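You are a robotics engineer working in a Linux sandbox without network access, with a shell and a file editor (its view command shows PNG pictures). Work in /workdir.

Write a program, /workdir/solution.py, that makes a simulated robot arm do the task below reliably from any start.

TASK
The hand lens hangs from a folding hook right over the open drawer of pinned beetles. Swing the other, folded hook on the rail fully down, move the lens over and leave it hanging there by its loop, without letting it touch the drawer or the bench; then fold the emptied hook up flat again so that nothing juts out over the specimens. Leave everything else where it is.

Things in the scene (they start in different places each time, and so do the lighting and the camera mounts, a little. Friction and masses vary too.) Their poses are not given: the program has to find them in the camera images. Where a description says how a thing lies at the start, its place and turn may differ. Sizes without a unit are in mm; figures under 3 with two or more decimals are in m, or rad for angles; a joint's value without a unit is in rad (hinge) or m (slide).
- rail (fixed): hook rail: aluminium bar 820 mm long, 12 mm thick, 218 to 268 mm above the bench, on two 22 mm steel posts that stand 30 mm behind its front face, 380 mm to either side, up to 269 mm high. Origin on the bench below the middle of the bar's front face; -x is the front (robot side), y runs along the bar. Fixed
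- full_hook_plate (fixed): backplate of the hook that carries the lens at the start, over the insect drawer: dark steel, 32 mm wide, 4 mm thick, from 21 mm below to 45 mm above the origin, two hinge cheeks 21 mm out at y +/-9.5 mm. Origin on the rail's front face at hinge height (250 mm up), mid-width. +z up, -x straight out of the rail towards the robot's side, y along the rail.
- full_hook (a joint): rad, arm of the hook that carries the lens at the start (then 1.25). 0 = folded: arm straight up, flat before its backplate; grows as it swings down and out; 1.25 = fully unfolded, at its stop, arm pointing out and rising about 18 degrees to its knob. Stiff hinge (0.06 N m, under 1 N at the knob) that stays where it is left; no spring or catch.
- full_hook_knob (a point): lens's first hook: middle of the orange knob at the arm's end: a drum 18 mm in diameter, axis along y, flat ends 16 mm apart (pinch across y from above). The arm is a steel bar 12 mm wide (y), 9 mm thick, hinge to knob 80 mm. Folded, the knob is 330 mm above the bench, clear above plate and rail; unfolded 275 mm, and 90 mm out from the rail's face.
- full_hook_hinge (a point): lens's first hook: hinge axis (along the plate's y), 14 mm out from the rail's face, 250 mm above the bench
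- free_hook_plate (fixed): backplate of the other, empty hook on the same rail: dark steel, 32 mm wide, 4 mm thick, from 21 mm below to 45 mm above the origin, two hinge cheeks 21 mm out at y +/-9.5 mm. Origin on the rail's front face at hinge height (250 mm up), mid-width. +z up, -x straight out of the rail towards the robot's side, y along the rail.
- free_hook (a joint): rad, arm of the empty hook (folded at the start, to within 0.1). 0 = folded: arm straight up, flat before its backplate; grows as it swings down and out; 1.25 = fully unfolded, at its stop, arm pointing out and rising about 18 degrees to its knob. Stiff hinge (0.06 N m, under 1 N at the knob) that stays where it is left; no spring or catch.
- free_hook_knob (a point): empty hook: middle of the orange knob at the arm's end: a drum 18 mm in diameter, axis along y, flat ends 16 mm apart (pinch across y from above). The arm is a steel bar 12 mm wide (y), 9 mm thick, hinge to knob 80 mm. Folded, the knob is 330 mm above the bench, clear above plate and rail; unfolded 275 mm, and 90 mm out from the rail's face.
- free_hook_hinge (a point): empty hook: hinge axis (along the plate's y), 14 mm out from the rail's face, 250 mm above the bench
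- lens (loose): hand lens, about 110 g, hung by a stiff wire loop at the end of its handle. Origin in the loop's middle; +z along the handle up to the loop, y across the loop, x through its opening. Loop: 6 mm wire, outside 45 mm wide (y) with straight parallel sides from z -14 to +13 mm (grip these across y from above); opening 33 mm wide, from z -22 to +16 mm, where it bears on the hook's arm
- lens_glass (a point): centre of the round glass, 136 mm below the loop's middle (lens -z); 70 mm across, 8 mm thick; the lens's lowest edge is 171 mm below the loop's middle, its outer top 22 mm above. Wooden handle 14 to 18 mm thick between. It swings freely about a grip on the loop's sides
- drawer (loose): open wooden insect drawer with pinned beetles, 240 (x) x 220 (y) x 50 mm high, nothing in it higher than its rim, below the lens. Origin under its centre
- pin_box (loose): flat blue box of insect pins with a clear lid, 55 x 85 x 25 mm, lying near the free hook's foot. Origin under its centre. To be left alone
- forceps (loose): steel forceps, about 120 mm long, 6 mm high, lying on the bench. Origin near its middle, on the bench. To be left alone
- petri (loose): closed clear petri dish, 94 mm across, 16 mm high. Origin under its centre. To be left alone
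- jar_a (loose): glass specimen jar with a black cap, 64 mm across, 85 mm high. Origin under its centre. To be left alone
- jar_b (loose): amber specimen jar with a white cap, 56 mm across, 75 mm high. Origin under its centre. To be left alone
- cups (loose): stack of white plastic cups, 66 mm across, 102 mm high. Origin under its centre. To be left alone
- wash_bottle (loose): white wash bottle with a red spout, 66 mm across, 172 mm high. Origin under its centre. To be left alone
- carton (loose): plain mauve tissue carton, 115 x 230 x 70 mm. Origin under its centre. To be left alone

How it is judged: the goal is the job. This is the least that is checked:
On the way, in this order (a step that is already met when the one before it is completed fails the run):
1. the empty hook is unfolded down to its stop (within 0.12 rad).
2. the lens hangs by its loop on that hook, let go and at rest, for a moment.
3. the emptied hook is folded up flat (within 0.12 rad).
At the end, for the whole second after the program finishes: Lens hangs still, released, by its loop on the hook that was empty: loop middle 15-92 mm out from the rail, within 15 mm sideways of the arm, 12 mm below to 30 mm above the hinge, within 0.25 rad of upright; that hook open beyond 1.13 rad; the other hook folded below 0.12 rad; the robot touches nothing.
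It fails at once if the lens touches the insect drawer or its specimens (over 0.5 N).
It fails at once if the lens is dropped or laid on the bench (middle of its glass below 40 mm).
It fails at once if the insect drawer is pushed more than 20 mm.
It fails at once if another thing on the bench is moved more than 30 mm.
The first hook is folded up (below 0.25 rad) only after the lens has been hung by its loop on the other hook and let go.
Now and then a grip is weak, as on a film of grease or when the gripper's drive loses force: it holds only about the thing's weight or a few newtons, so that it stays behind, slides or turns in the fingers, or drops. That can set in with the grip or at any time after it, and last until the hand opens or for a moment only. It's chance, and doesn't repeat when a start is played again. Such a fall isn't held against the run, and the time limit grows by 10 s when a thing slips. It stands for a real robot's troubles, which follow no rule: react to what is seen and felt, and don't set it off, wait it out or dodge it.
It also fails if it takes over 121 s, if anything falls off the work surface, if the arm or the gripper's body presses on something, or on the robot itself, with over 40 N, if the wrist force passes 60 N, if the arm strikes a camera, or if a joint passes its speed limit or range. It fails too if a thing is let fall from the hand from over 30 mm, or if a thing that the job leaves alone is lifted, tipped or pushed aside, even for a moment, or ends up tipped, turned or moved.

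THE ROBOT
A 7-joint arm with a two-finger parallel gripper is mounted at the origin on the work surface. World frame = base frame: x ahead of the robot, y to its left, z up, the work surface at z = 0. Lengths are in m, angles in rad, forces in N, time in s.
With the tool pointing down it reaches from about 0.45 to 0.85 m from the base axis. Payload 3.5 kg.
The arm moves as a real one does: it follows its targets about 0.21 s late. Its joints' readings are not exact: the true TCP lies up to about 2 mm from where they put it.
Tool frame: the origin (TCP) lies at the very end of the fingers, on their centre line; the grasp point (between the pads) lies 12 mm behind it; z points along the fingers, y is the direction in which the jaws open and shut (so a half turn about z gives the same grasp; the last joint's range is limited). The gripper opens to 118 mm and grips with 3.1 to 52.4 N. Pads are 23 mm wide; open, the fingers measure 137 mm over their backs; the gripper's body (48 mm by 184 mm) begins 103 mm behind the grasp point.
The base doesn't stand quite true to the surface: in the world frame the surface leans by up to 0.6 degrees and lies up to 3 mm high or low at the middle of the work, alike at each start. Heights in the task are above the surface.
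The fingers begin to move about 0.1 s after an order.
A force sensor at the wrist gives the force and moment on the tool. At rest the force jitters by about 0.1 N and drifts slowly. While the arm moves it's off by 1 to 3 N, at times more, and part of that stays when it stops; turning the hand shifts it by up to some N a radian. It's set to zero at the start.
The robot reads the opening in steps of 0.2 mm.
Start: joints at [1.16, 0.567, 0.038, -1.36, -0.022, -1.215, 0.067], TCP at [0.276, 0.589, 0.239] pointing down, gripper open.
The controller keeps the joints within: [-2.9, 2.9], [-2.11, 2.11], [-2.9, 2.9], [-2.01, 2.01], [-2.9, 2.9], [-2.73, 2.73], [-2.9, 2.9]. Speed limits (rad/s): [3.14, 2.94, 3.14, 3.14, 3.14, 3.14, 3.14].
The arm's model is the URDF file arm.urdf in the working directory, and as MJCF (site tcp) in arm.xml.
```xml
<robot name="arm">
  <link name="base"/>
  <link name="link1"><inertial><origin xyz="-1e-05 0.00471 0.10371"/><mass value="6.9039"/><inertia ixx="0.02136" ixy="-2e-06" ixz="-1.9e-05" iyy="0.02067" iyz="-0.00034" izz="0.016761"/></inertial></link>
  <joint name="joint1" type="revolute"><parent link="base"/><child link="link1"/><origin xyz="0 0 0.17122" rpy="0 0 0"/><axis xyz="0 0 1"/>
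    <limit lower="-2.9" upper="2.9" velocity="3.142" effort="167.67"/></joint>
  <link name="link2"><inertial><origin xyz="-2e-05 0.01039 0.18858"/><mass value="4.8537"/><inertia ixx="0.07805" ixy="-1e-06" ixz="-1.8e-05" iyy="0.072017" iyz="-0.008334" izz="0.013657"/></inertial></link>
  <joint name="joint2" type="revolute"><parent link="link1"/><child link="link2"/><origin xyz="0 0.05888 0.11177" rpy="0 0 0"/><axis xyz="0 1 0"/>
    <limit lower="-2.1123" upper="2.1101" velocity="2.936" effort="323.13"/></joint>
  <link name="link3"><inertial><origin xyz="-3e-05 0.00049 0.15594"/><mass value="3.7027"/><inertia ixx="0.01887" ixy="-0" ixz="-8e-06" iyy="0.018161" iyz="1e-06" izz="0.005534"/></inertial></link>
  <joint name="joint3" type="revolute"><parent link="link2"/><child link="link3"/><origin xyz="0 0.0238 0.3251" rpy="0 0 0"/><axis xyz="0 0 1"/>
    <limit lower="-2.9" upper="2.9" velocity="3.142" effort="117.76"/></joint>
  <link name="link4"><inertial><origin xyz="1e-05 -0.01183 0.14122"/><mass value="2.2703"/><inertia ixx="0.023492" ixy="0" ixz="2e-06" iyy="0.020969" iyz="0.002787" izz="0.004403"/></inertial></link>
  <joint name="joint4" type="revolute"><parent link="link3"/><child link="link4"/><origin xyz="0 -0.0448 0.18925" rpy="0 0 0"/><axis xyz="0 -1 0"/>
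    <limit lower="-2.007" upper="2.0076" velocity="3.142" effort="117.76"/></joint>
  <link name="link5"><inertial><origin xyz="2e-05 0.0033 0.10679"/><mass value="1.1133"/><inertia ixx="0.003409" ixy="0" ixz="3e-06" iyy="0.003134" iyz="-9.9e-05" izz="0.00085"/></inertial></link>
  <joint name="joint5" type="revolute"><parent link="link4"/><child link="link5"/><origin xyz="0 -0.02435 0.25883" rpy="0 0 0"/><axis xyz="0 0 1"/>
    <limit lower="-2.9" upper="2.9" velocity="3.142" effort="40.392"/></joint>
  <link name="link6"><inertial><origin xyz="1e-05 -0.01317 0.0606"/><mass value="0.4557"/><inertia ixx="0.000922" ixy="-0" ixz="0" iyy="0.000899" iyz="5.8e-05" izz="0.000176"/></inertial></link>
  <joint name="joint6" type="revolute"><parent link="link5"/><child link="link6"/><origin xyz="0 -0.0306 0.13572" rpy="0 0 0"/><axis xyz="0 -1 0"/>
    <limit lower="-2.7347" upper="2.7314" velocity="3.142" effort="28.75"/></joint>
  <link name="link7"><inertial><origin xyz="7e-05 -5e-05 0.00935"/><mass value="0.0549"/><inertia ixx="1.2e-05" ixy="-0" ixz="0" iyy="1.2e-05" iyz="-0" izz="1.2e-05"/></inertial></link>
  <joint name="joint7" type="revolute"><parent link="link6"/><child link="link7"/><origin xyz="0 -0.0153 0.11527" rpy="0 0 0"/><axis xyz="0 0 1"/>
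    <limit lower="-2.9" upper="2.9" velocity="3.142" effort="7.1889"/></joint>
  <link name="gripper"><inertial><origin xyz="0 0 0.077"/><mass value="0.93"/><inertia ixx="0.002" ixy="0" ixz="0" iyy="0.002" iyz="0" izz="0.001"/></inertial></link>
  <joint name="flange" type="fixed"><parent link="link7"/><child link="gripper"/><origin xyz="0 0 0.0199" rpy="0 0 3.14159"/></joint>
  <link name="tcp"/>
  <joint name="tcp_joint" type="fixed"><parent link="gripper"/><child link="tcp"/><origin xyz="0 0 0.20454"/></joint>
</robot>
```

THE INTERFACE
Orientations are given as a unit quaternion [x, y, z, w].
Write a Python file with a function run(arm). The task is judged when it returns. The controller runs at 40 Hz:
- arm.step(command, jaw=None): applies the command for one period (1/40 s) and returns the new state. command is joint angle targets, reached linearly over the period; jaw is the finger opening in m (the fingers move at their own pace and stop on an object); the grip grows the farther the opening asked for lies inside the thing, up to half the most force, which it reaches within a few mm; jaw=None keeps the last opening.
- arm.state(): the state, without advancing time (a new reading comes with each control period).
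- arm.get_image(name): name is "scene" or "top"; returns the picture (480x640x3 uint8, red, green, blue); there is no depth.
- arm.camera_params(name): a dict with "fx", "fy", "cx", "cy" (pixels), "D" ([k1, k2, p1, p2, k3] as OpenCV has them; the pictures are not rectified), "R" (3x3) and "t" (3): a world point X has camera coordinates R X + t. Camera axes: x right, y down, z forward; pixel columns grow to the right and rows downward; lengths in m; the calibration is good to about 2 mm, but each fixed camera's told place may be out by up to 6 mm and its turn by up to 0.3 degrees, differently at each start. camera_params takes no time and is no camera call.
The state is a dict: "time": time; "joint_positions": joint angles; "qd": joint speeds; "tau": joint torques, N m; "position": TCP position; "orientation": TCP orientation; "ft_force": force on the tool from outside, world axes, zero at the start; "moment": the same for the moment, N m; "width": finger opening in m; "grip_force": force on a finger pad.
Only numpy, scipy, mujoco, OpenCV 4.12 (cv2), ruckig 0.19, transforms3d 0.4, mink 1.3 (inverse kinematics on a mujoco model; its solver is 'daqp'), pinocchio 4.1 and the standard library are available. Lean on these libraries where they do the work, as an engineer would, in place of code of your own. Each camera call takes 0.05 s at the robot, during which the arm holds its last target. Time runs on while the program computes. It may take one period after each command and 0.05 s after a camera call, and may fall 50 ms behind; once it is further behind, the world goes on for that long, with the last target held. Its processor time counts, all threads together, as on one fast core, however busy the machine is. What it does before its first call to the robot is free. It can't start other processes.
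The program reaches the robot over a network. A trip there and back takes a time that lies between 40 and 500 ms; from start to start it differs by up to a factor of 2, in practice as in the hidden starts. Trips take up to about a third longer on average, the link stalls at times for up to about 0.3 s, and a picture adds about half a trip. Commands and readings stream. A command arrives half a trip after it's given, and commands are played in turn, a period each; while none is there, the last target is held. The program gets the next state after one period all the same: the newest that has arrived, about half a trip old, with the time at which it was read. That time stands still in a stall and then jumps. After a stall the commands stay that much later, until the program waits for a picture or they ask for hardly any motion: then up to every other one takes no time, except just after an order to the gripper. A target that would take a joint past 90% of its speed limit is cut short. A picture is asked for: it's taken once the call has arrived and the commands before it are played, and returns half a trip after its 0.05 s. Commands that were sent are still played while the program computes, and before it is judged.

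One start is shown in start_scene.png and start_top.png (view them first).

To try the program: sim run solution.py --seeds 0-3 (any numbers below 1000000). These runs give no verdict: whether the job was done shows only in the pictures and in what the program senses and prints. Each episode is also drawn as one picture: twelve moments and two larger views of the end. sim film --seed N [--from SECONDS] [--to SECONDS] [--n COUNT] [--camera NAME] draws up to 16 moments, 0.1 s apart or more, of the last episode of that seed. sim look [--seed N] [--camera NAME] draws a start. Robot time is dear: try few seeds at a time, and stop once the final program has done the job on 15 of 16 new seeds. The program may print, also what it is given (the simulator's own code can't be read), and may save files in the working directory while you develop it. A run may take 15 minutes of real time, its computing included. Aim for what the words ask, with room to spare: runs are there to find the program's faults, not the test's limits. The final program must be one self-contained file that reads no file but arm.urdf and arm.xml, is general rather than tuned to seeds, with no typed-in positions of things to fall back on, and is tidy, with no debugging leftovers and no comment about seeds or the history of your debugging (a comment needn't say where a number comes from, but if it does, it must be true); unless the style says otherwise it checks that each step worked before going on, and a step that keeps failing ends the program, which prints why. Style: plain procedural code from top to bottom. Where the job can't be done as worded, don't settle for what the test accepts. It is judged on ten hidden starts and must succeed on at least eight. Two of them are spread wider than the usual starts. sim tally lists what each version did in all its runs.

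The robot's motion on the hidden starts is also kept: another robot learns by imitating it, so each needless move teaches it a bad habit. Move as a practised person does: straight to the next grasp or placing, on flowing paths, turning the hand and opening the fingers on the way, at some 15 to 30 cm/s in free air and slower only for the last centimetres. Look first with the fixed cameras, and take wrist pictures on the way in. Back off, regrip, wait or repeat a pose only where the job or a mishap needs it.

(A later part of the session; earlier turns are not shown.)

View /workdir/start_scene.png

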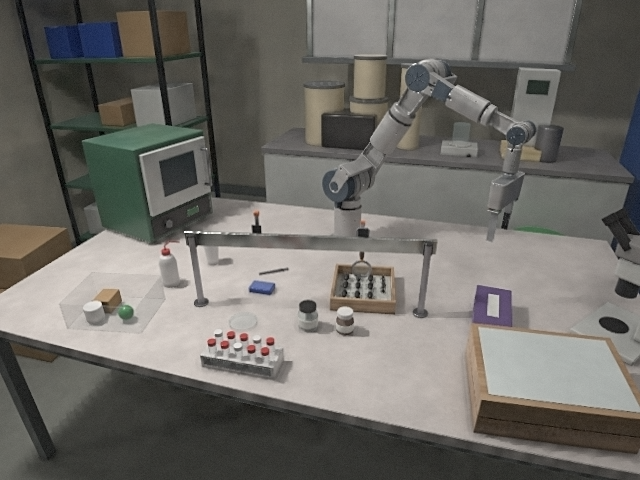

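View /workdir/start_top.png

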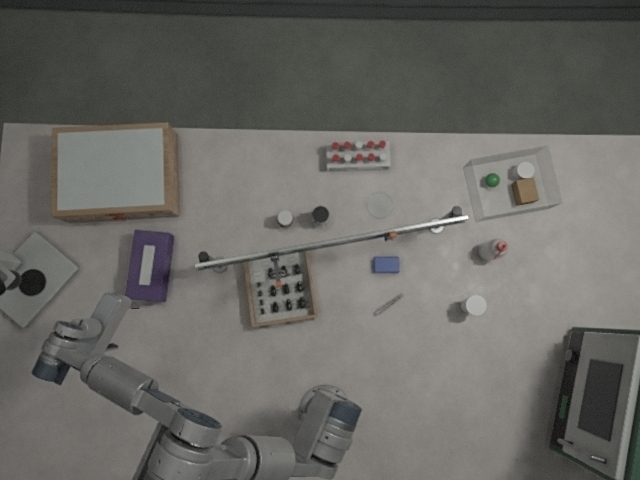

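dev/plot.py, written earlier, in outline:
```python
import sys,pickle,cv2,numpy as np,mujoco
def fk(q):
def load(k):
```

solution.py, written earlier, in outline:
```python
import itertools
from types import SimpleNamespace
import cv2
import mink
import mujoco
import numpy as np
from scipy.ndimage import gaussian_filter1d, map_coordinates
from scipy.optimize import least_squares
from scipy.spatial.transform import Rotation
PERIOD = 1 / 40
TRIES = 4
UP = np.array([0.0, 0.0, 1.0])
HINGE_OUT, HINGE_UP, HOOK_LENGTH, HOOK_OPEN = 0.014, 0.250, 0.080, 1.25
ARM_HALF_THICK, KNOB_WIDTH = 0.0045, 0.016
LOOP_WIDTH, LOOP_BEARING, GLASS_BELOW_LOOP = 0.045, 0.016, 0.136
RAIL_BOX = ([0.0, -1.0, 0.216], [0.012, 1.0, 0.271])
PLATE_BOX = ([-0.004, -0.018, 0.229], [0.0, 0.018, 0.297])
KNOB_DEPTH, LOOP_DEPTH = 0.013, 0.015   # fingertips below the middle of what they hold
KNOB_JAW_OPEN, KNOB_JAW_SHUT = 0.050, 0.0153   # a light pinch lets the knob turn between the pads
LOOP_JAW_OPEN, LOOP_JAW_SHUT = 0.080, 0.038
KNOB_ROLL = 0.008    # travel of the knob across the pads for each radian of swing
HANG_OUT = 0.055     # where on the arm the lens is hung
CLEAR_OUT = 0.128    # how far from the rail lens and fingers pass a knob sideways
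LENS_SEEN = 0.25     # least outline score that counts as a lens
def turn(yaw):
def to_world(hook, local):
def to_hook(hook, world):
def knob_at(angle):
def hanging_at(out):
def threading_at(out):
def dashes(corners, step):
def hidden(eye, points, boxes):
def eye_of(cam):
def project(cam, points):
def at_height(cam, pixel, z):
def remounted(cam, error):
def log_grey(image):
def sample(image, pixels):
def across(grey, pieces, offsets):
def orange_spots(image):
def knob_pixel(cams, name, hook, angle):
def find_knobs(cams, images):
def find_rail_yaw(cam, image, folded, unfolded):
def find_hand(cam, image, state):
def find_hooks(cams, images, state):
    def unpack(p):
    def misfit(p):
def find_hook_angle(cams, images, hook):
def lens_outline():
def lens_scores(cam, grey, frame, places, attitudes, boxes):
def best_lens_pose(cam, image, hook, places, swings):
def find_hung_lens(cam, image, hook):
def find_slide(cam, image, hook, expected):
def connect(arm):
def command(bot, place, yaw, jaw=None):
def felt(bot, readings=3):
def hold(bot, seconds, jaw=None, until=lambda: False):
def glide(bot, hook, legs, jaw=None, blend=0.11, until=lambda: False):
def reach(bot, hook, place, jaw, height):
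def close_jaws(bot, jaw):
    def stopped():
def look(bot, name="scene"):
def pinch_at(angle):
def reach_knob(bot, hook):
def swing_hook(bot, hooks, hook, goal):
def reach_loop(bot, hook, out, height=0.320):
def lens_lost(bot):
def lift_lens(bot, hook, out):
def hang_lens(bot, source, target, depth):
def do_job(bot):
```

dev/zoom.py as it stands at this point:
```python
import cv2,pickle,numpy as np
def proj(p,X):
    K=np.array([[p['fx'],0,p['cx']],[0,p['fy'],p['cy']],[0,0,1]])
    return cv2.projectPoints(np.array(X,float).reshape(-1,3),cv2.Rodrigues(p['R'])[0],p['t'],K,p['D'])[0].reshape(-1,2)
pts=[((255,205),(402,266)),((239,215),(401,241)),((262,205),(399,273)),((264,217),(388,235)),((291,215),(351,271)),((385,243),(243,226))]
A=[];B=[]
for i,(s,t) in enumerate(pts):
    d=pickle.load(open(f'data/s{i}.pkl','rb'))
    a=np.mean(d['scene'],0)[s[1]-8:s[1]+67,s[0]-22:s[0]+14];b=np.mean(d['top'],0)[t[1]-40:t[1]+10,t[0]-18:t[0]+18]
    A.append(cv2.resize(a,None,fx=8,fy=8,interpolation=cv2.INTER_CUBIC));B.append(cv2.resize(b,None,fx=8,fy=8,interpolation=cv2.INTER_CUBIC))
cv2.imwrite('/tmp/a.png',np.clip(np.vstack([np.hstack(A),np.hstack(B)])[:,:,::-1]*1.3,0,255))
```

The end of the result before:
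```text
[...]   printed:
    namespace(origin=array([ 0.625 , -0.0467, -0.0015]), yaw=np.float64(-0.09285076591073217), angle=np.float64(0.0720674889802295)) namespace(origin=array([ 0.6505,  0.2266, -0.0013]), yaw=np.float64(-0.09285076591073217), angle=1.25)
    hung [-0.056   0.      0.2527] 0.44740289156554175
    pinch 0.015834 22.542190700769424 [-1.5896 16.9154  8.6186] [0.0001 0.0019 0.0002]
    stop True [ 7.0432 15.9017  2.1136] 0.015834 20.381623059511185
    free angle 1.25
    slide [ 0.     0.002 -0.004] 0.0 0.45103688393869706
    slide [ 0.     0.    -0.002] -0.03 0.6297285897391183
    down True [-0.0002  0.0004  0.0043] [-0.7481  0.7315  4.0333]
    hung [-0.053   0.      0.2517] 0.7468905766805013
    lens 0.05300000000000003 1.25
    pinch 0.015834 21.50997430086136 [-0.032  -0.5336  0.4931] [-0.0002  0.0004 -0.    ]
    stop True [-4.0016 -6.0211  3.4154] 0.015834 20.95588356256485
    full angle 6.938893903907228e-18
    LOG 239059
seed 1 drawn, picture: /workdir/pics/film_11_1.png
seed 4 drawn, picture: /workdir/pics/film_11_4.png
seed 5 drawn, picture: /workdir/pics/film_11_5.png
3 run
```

```bash
cd /workdir; python dev/plot.py 239059; cat > dev/v3.py <<'E'
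import sys,pickle,time;sys.path[:0]=['.','dev']
from solution import *
from plot import load
rows=[]
for k in sys.argv[1:]:
    d=load(k);I=[i for i in d['ims'] if i[0]=='scene'];R=[]
    for j in range(1,7):
        if j>=len(I): R.append(R[-1]*0);continue
        st=I[j][2];o=project(d['cams']['scene'],st['position']).astype(int)-[21,26]
        im=cv2.resize(I[j][3][o[1]:o[1]+72,o[0]:o[0]+42,::-1],None,fx=6.5,fy=6.5,interpolation=cv2.INTER_CUBIC)
        cv2.putText(im,'%.1f z%.1f'%(st['time'],st['position'][2]*1e3),(0,15),0,.5,(0,255,255));R.append(im)
    rows.append(np.hstack(R))
cv2.imwrite('/tmp/a.png',np.vstack(rows))
E
python dev/v3.py 423826 279808 239059
```

View /tmp/a.png

View /tmp/p.png

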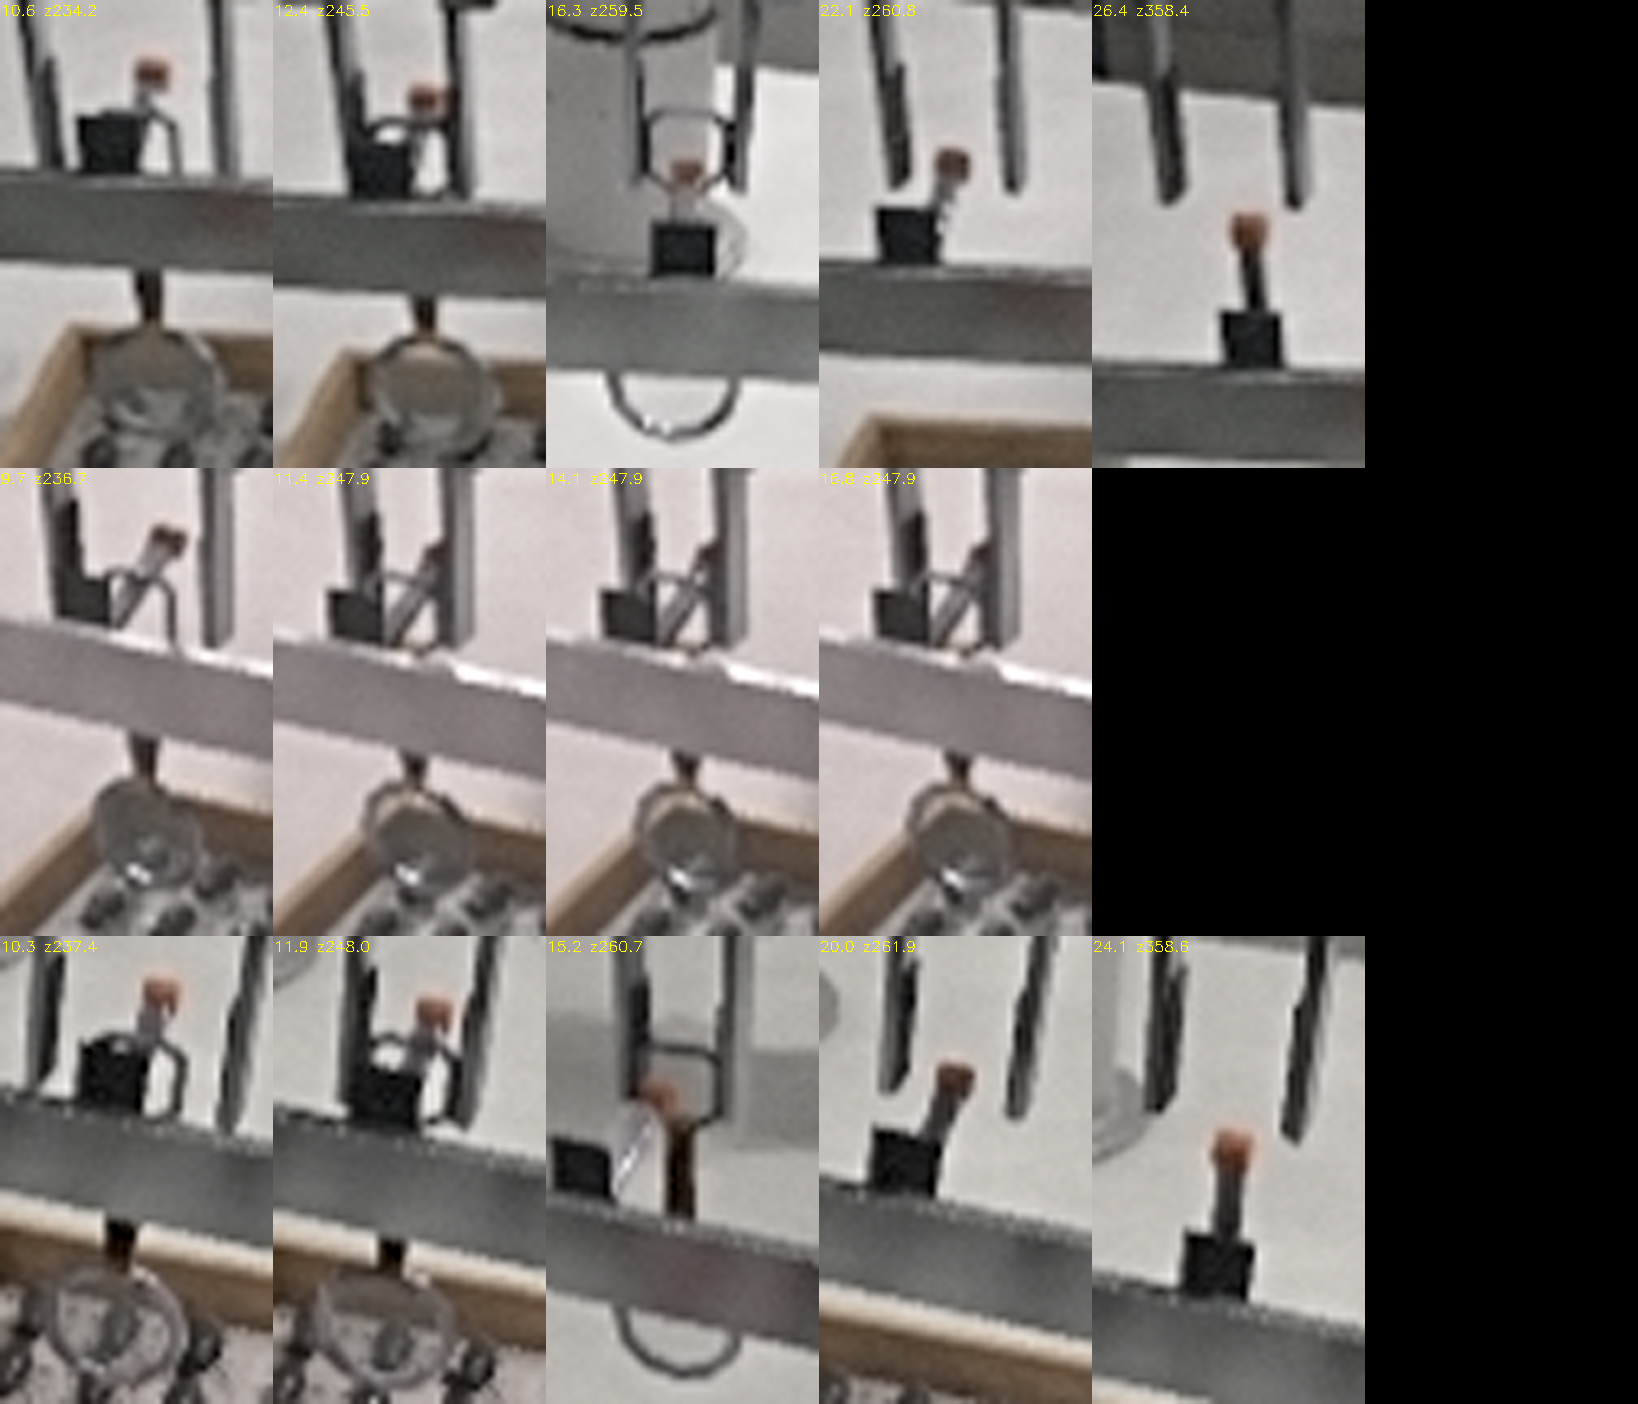

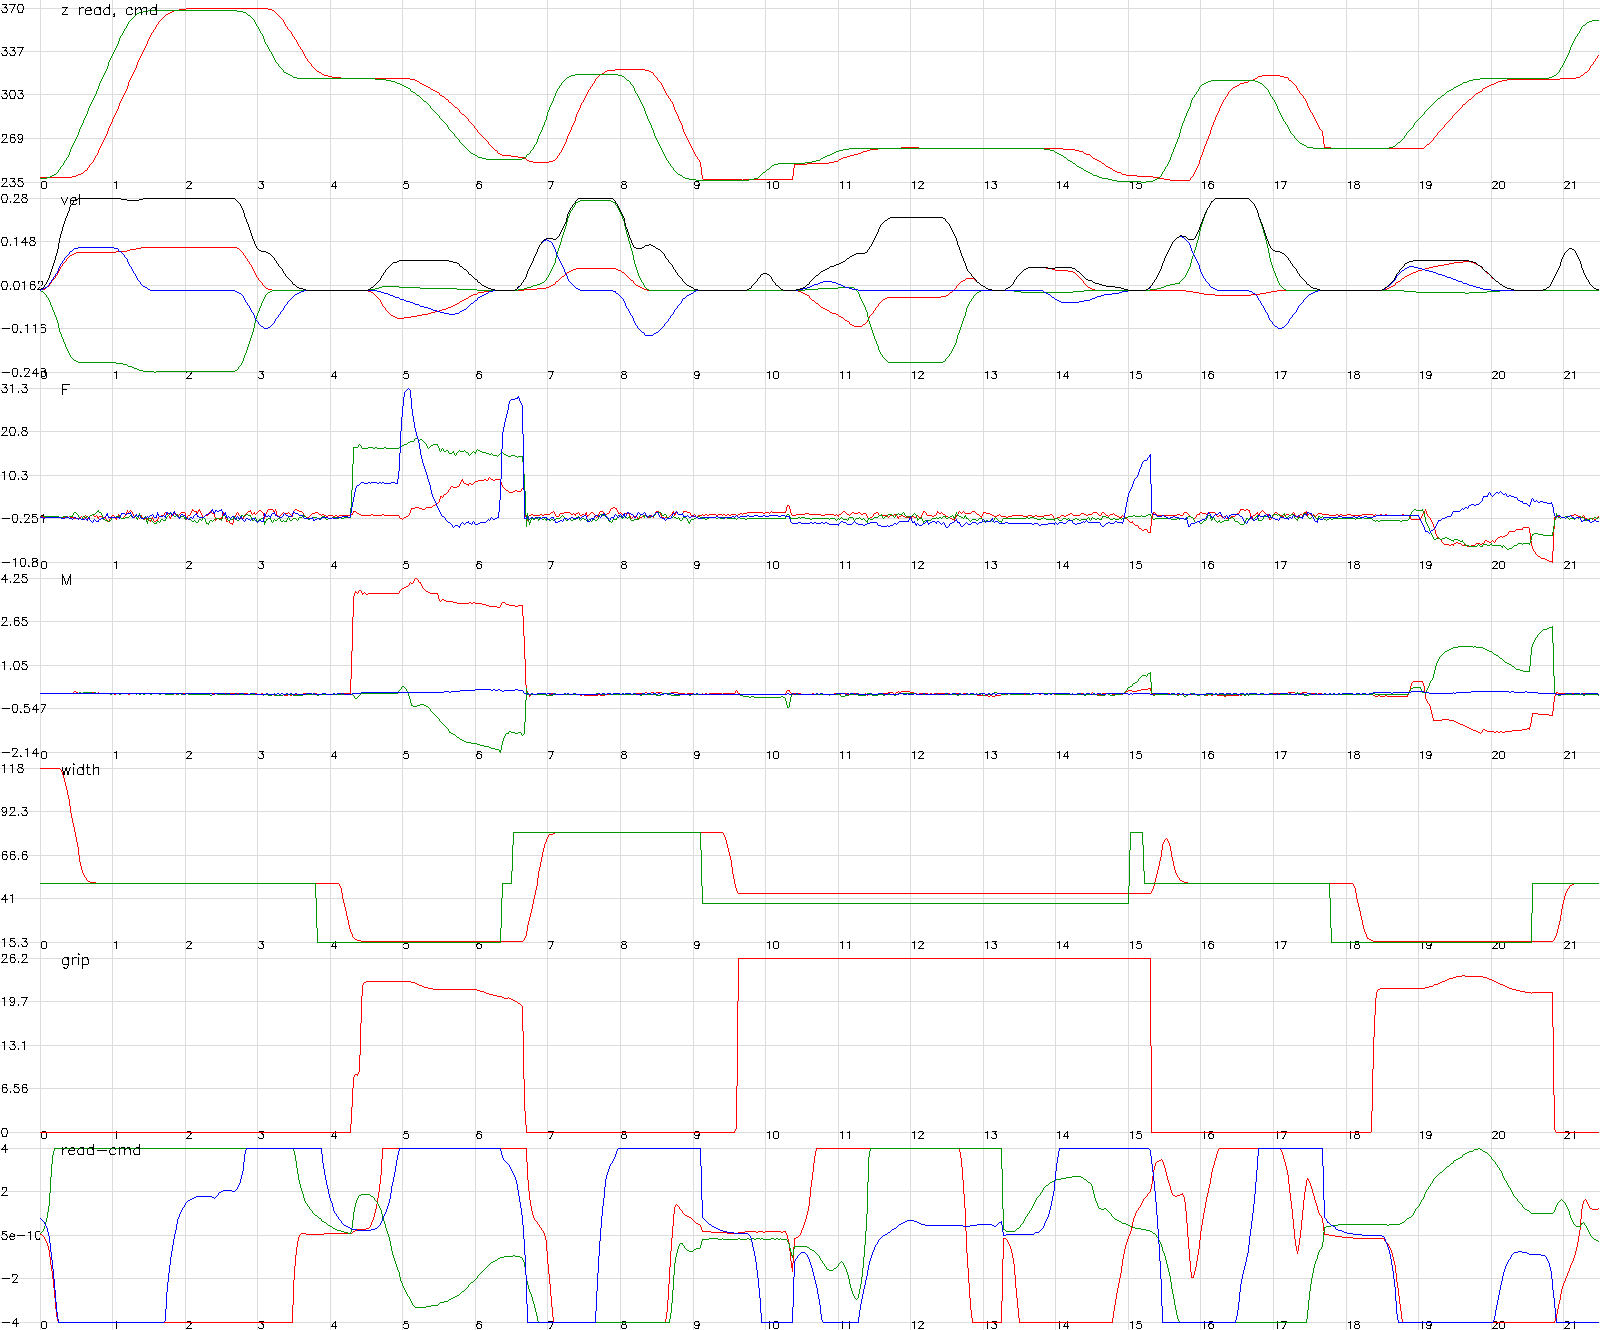

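```bash
cd /workdir; cat > dev/a4.py <<'E'
import sys;sys.path.insert(0,'dev')
from plot import *
d=load(sys.argv[1]);Q=np.array([r[0] for r in d['rows']]);q=d['joint_positions']
from scipy.signal import lfilter
# link delay in steps from the jaw order
i=np.nonzero(np.diff(d['jaw'])<-.02)[0][1];j=i+np.argmax(d['width'][i:]<d['width'][i]-.0005);print('jaw delay',j-i)
a,b=int(float(sys.argv[2])*40),int(float(sys.argv[3])*40)
best=min(((np.std((q[40:120,0]-np.interp(np.arange(40,120)-L,np.arange(len(Q)),Q[:,0]))),L) for L in np.arange(5,30,.25)));print(best)
P=[]
for j in (0,1,2,3,4,5):
    Qd=np.interp(np.arange(len(Q))-best[1],np.arange(len(Q)),Q[:,j])
    P.append(panel(np.c_[((q[:,j]-Qd)*1e3).clip(-15,15),np.gradient(Qd)*40*30][a:b],f'j{j+1} err mrad, vel*30',a))
P.append(panel(d['ft_force'][a:b],'F',a))
cv2.imwrite('/tmp/p.png',np.vstack(P))
E
python dev/a4.py 239059 0 21.5
```

View /tmp/p.png

```text
jaw delay 13
(np.float64(0.0008340468346840176), np.float64(16.75))
```

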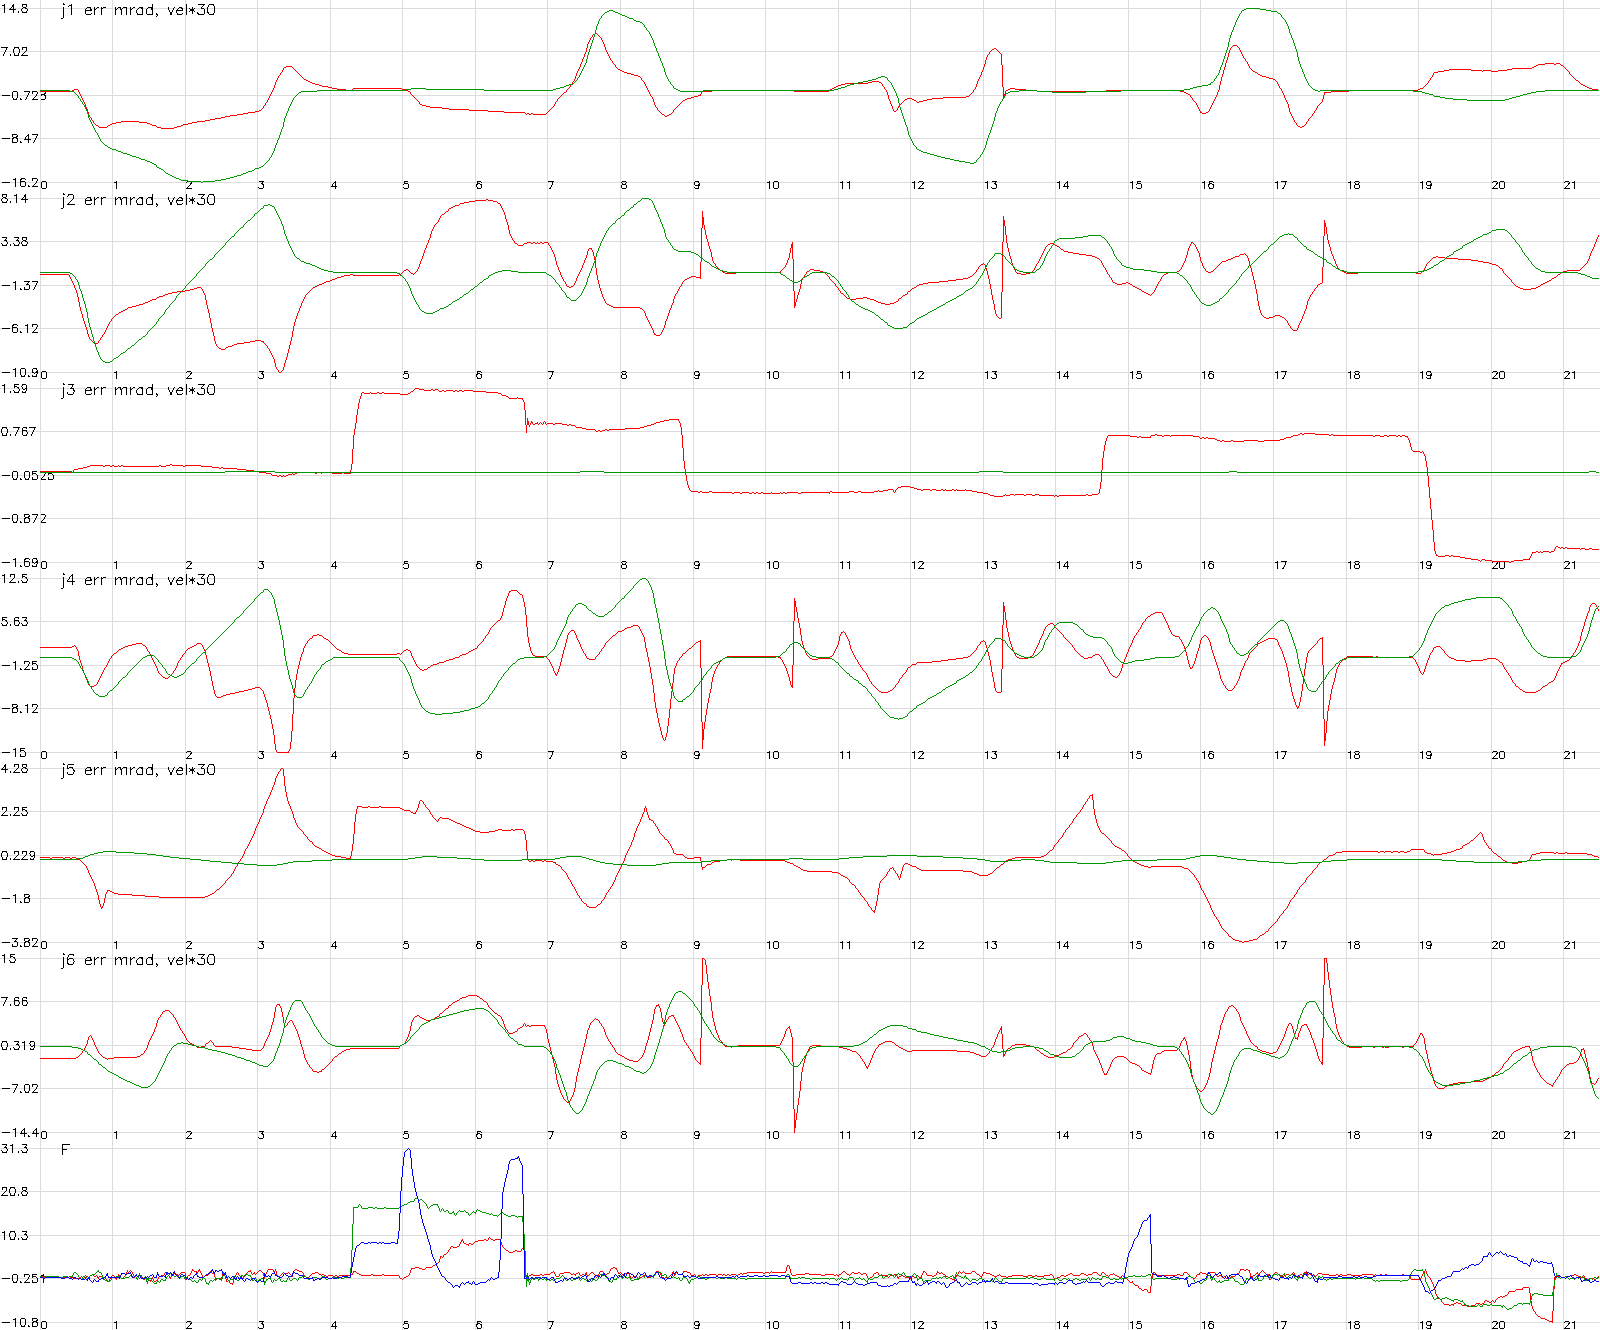

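```bash
cd /workdir; cat > dev/v4.py <<'E'
import sys,pickle,time;sys.path[:0]=['.','dev']
from solution import *
from plot import load
R=[]
def rect(cam,im,h,p):
    y,z=np.meshgrid(np.arange(.045,-.045,-.00025),np.arange(.04,-.19,-.00025))
    px=project(cam,to_world(h,p+np.stack([0*y,-y,z],-1))).astype(np.float32)
    o=cv2.remap(im[:,:,::-1].copy(),px[...,0],px[...,1],cv2.INTER_CUBIC)[::1,::1]
    for part,_ in lens_outline():
        for m in part.mean(1): cv2.circle(o,(int((.045+m[1])*4000),int((.04-m[2])*4000)),2,(0,255,0),-1)
    return cv2.resize(o,None,fx=.6,fy=.6,interpolation=cv2.INTER_AREA)
A=[];B=[]
for k,j in(('179701',16),('268479',16),('423826',5),('239059',5),('279808',None)):
    d=load(k);I=d['ims'];free,full,cams=find_hooks(d['cams'],{'scene':I[0][3],'top':I[1][3]},I[0][2]);c=cams['scene']
    A.append(rect(c,I[0][3],full,hanging_at(find_hung_lens(c,I[0][3],full))))
    if j: B.append(rect(c,I[j][3],free,hanging_at(find_hung_lens(c,I[j][3],free))))
    if j: B.append(rect(c,I[12 if j==16 else 4][3],free,to_hook(free,I[12 if j==16 else 4][2]['position'])*[1,0,1]+.014*UP))
A+=[A[0]*0]*3
cv2.imwrite('/tmp/a.png',np.vstack([np.hstack(A),np.hstack(B)]))
E
python dev/v4.py
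```

View /tmp/a.png

```text
hung [-0.053       0.          0.25170057] 0.34891504399916706
hung [-0.05        0.002       0.25070375] 0.5663511999722185
hung [-0.052      0.         0.2513683] 0.48621425294039544
hung [-0.052     -0.002      0.2513683] 0.5096921380960716
hung [-0.05       -0.002       0.25070375] 0.4023136485706676
hung [-0.056      -0.002       0.25269739] 0.3756367198207922
hung [-0.056       0.          0.25269739] 0.44853698230180583
hung [-0.053       0.          0.25170057] 0.7460458119710286
hung [-0.058      -0.002       0.25336194] 0.3419893326297883
```

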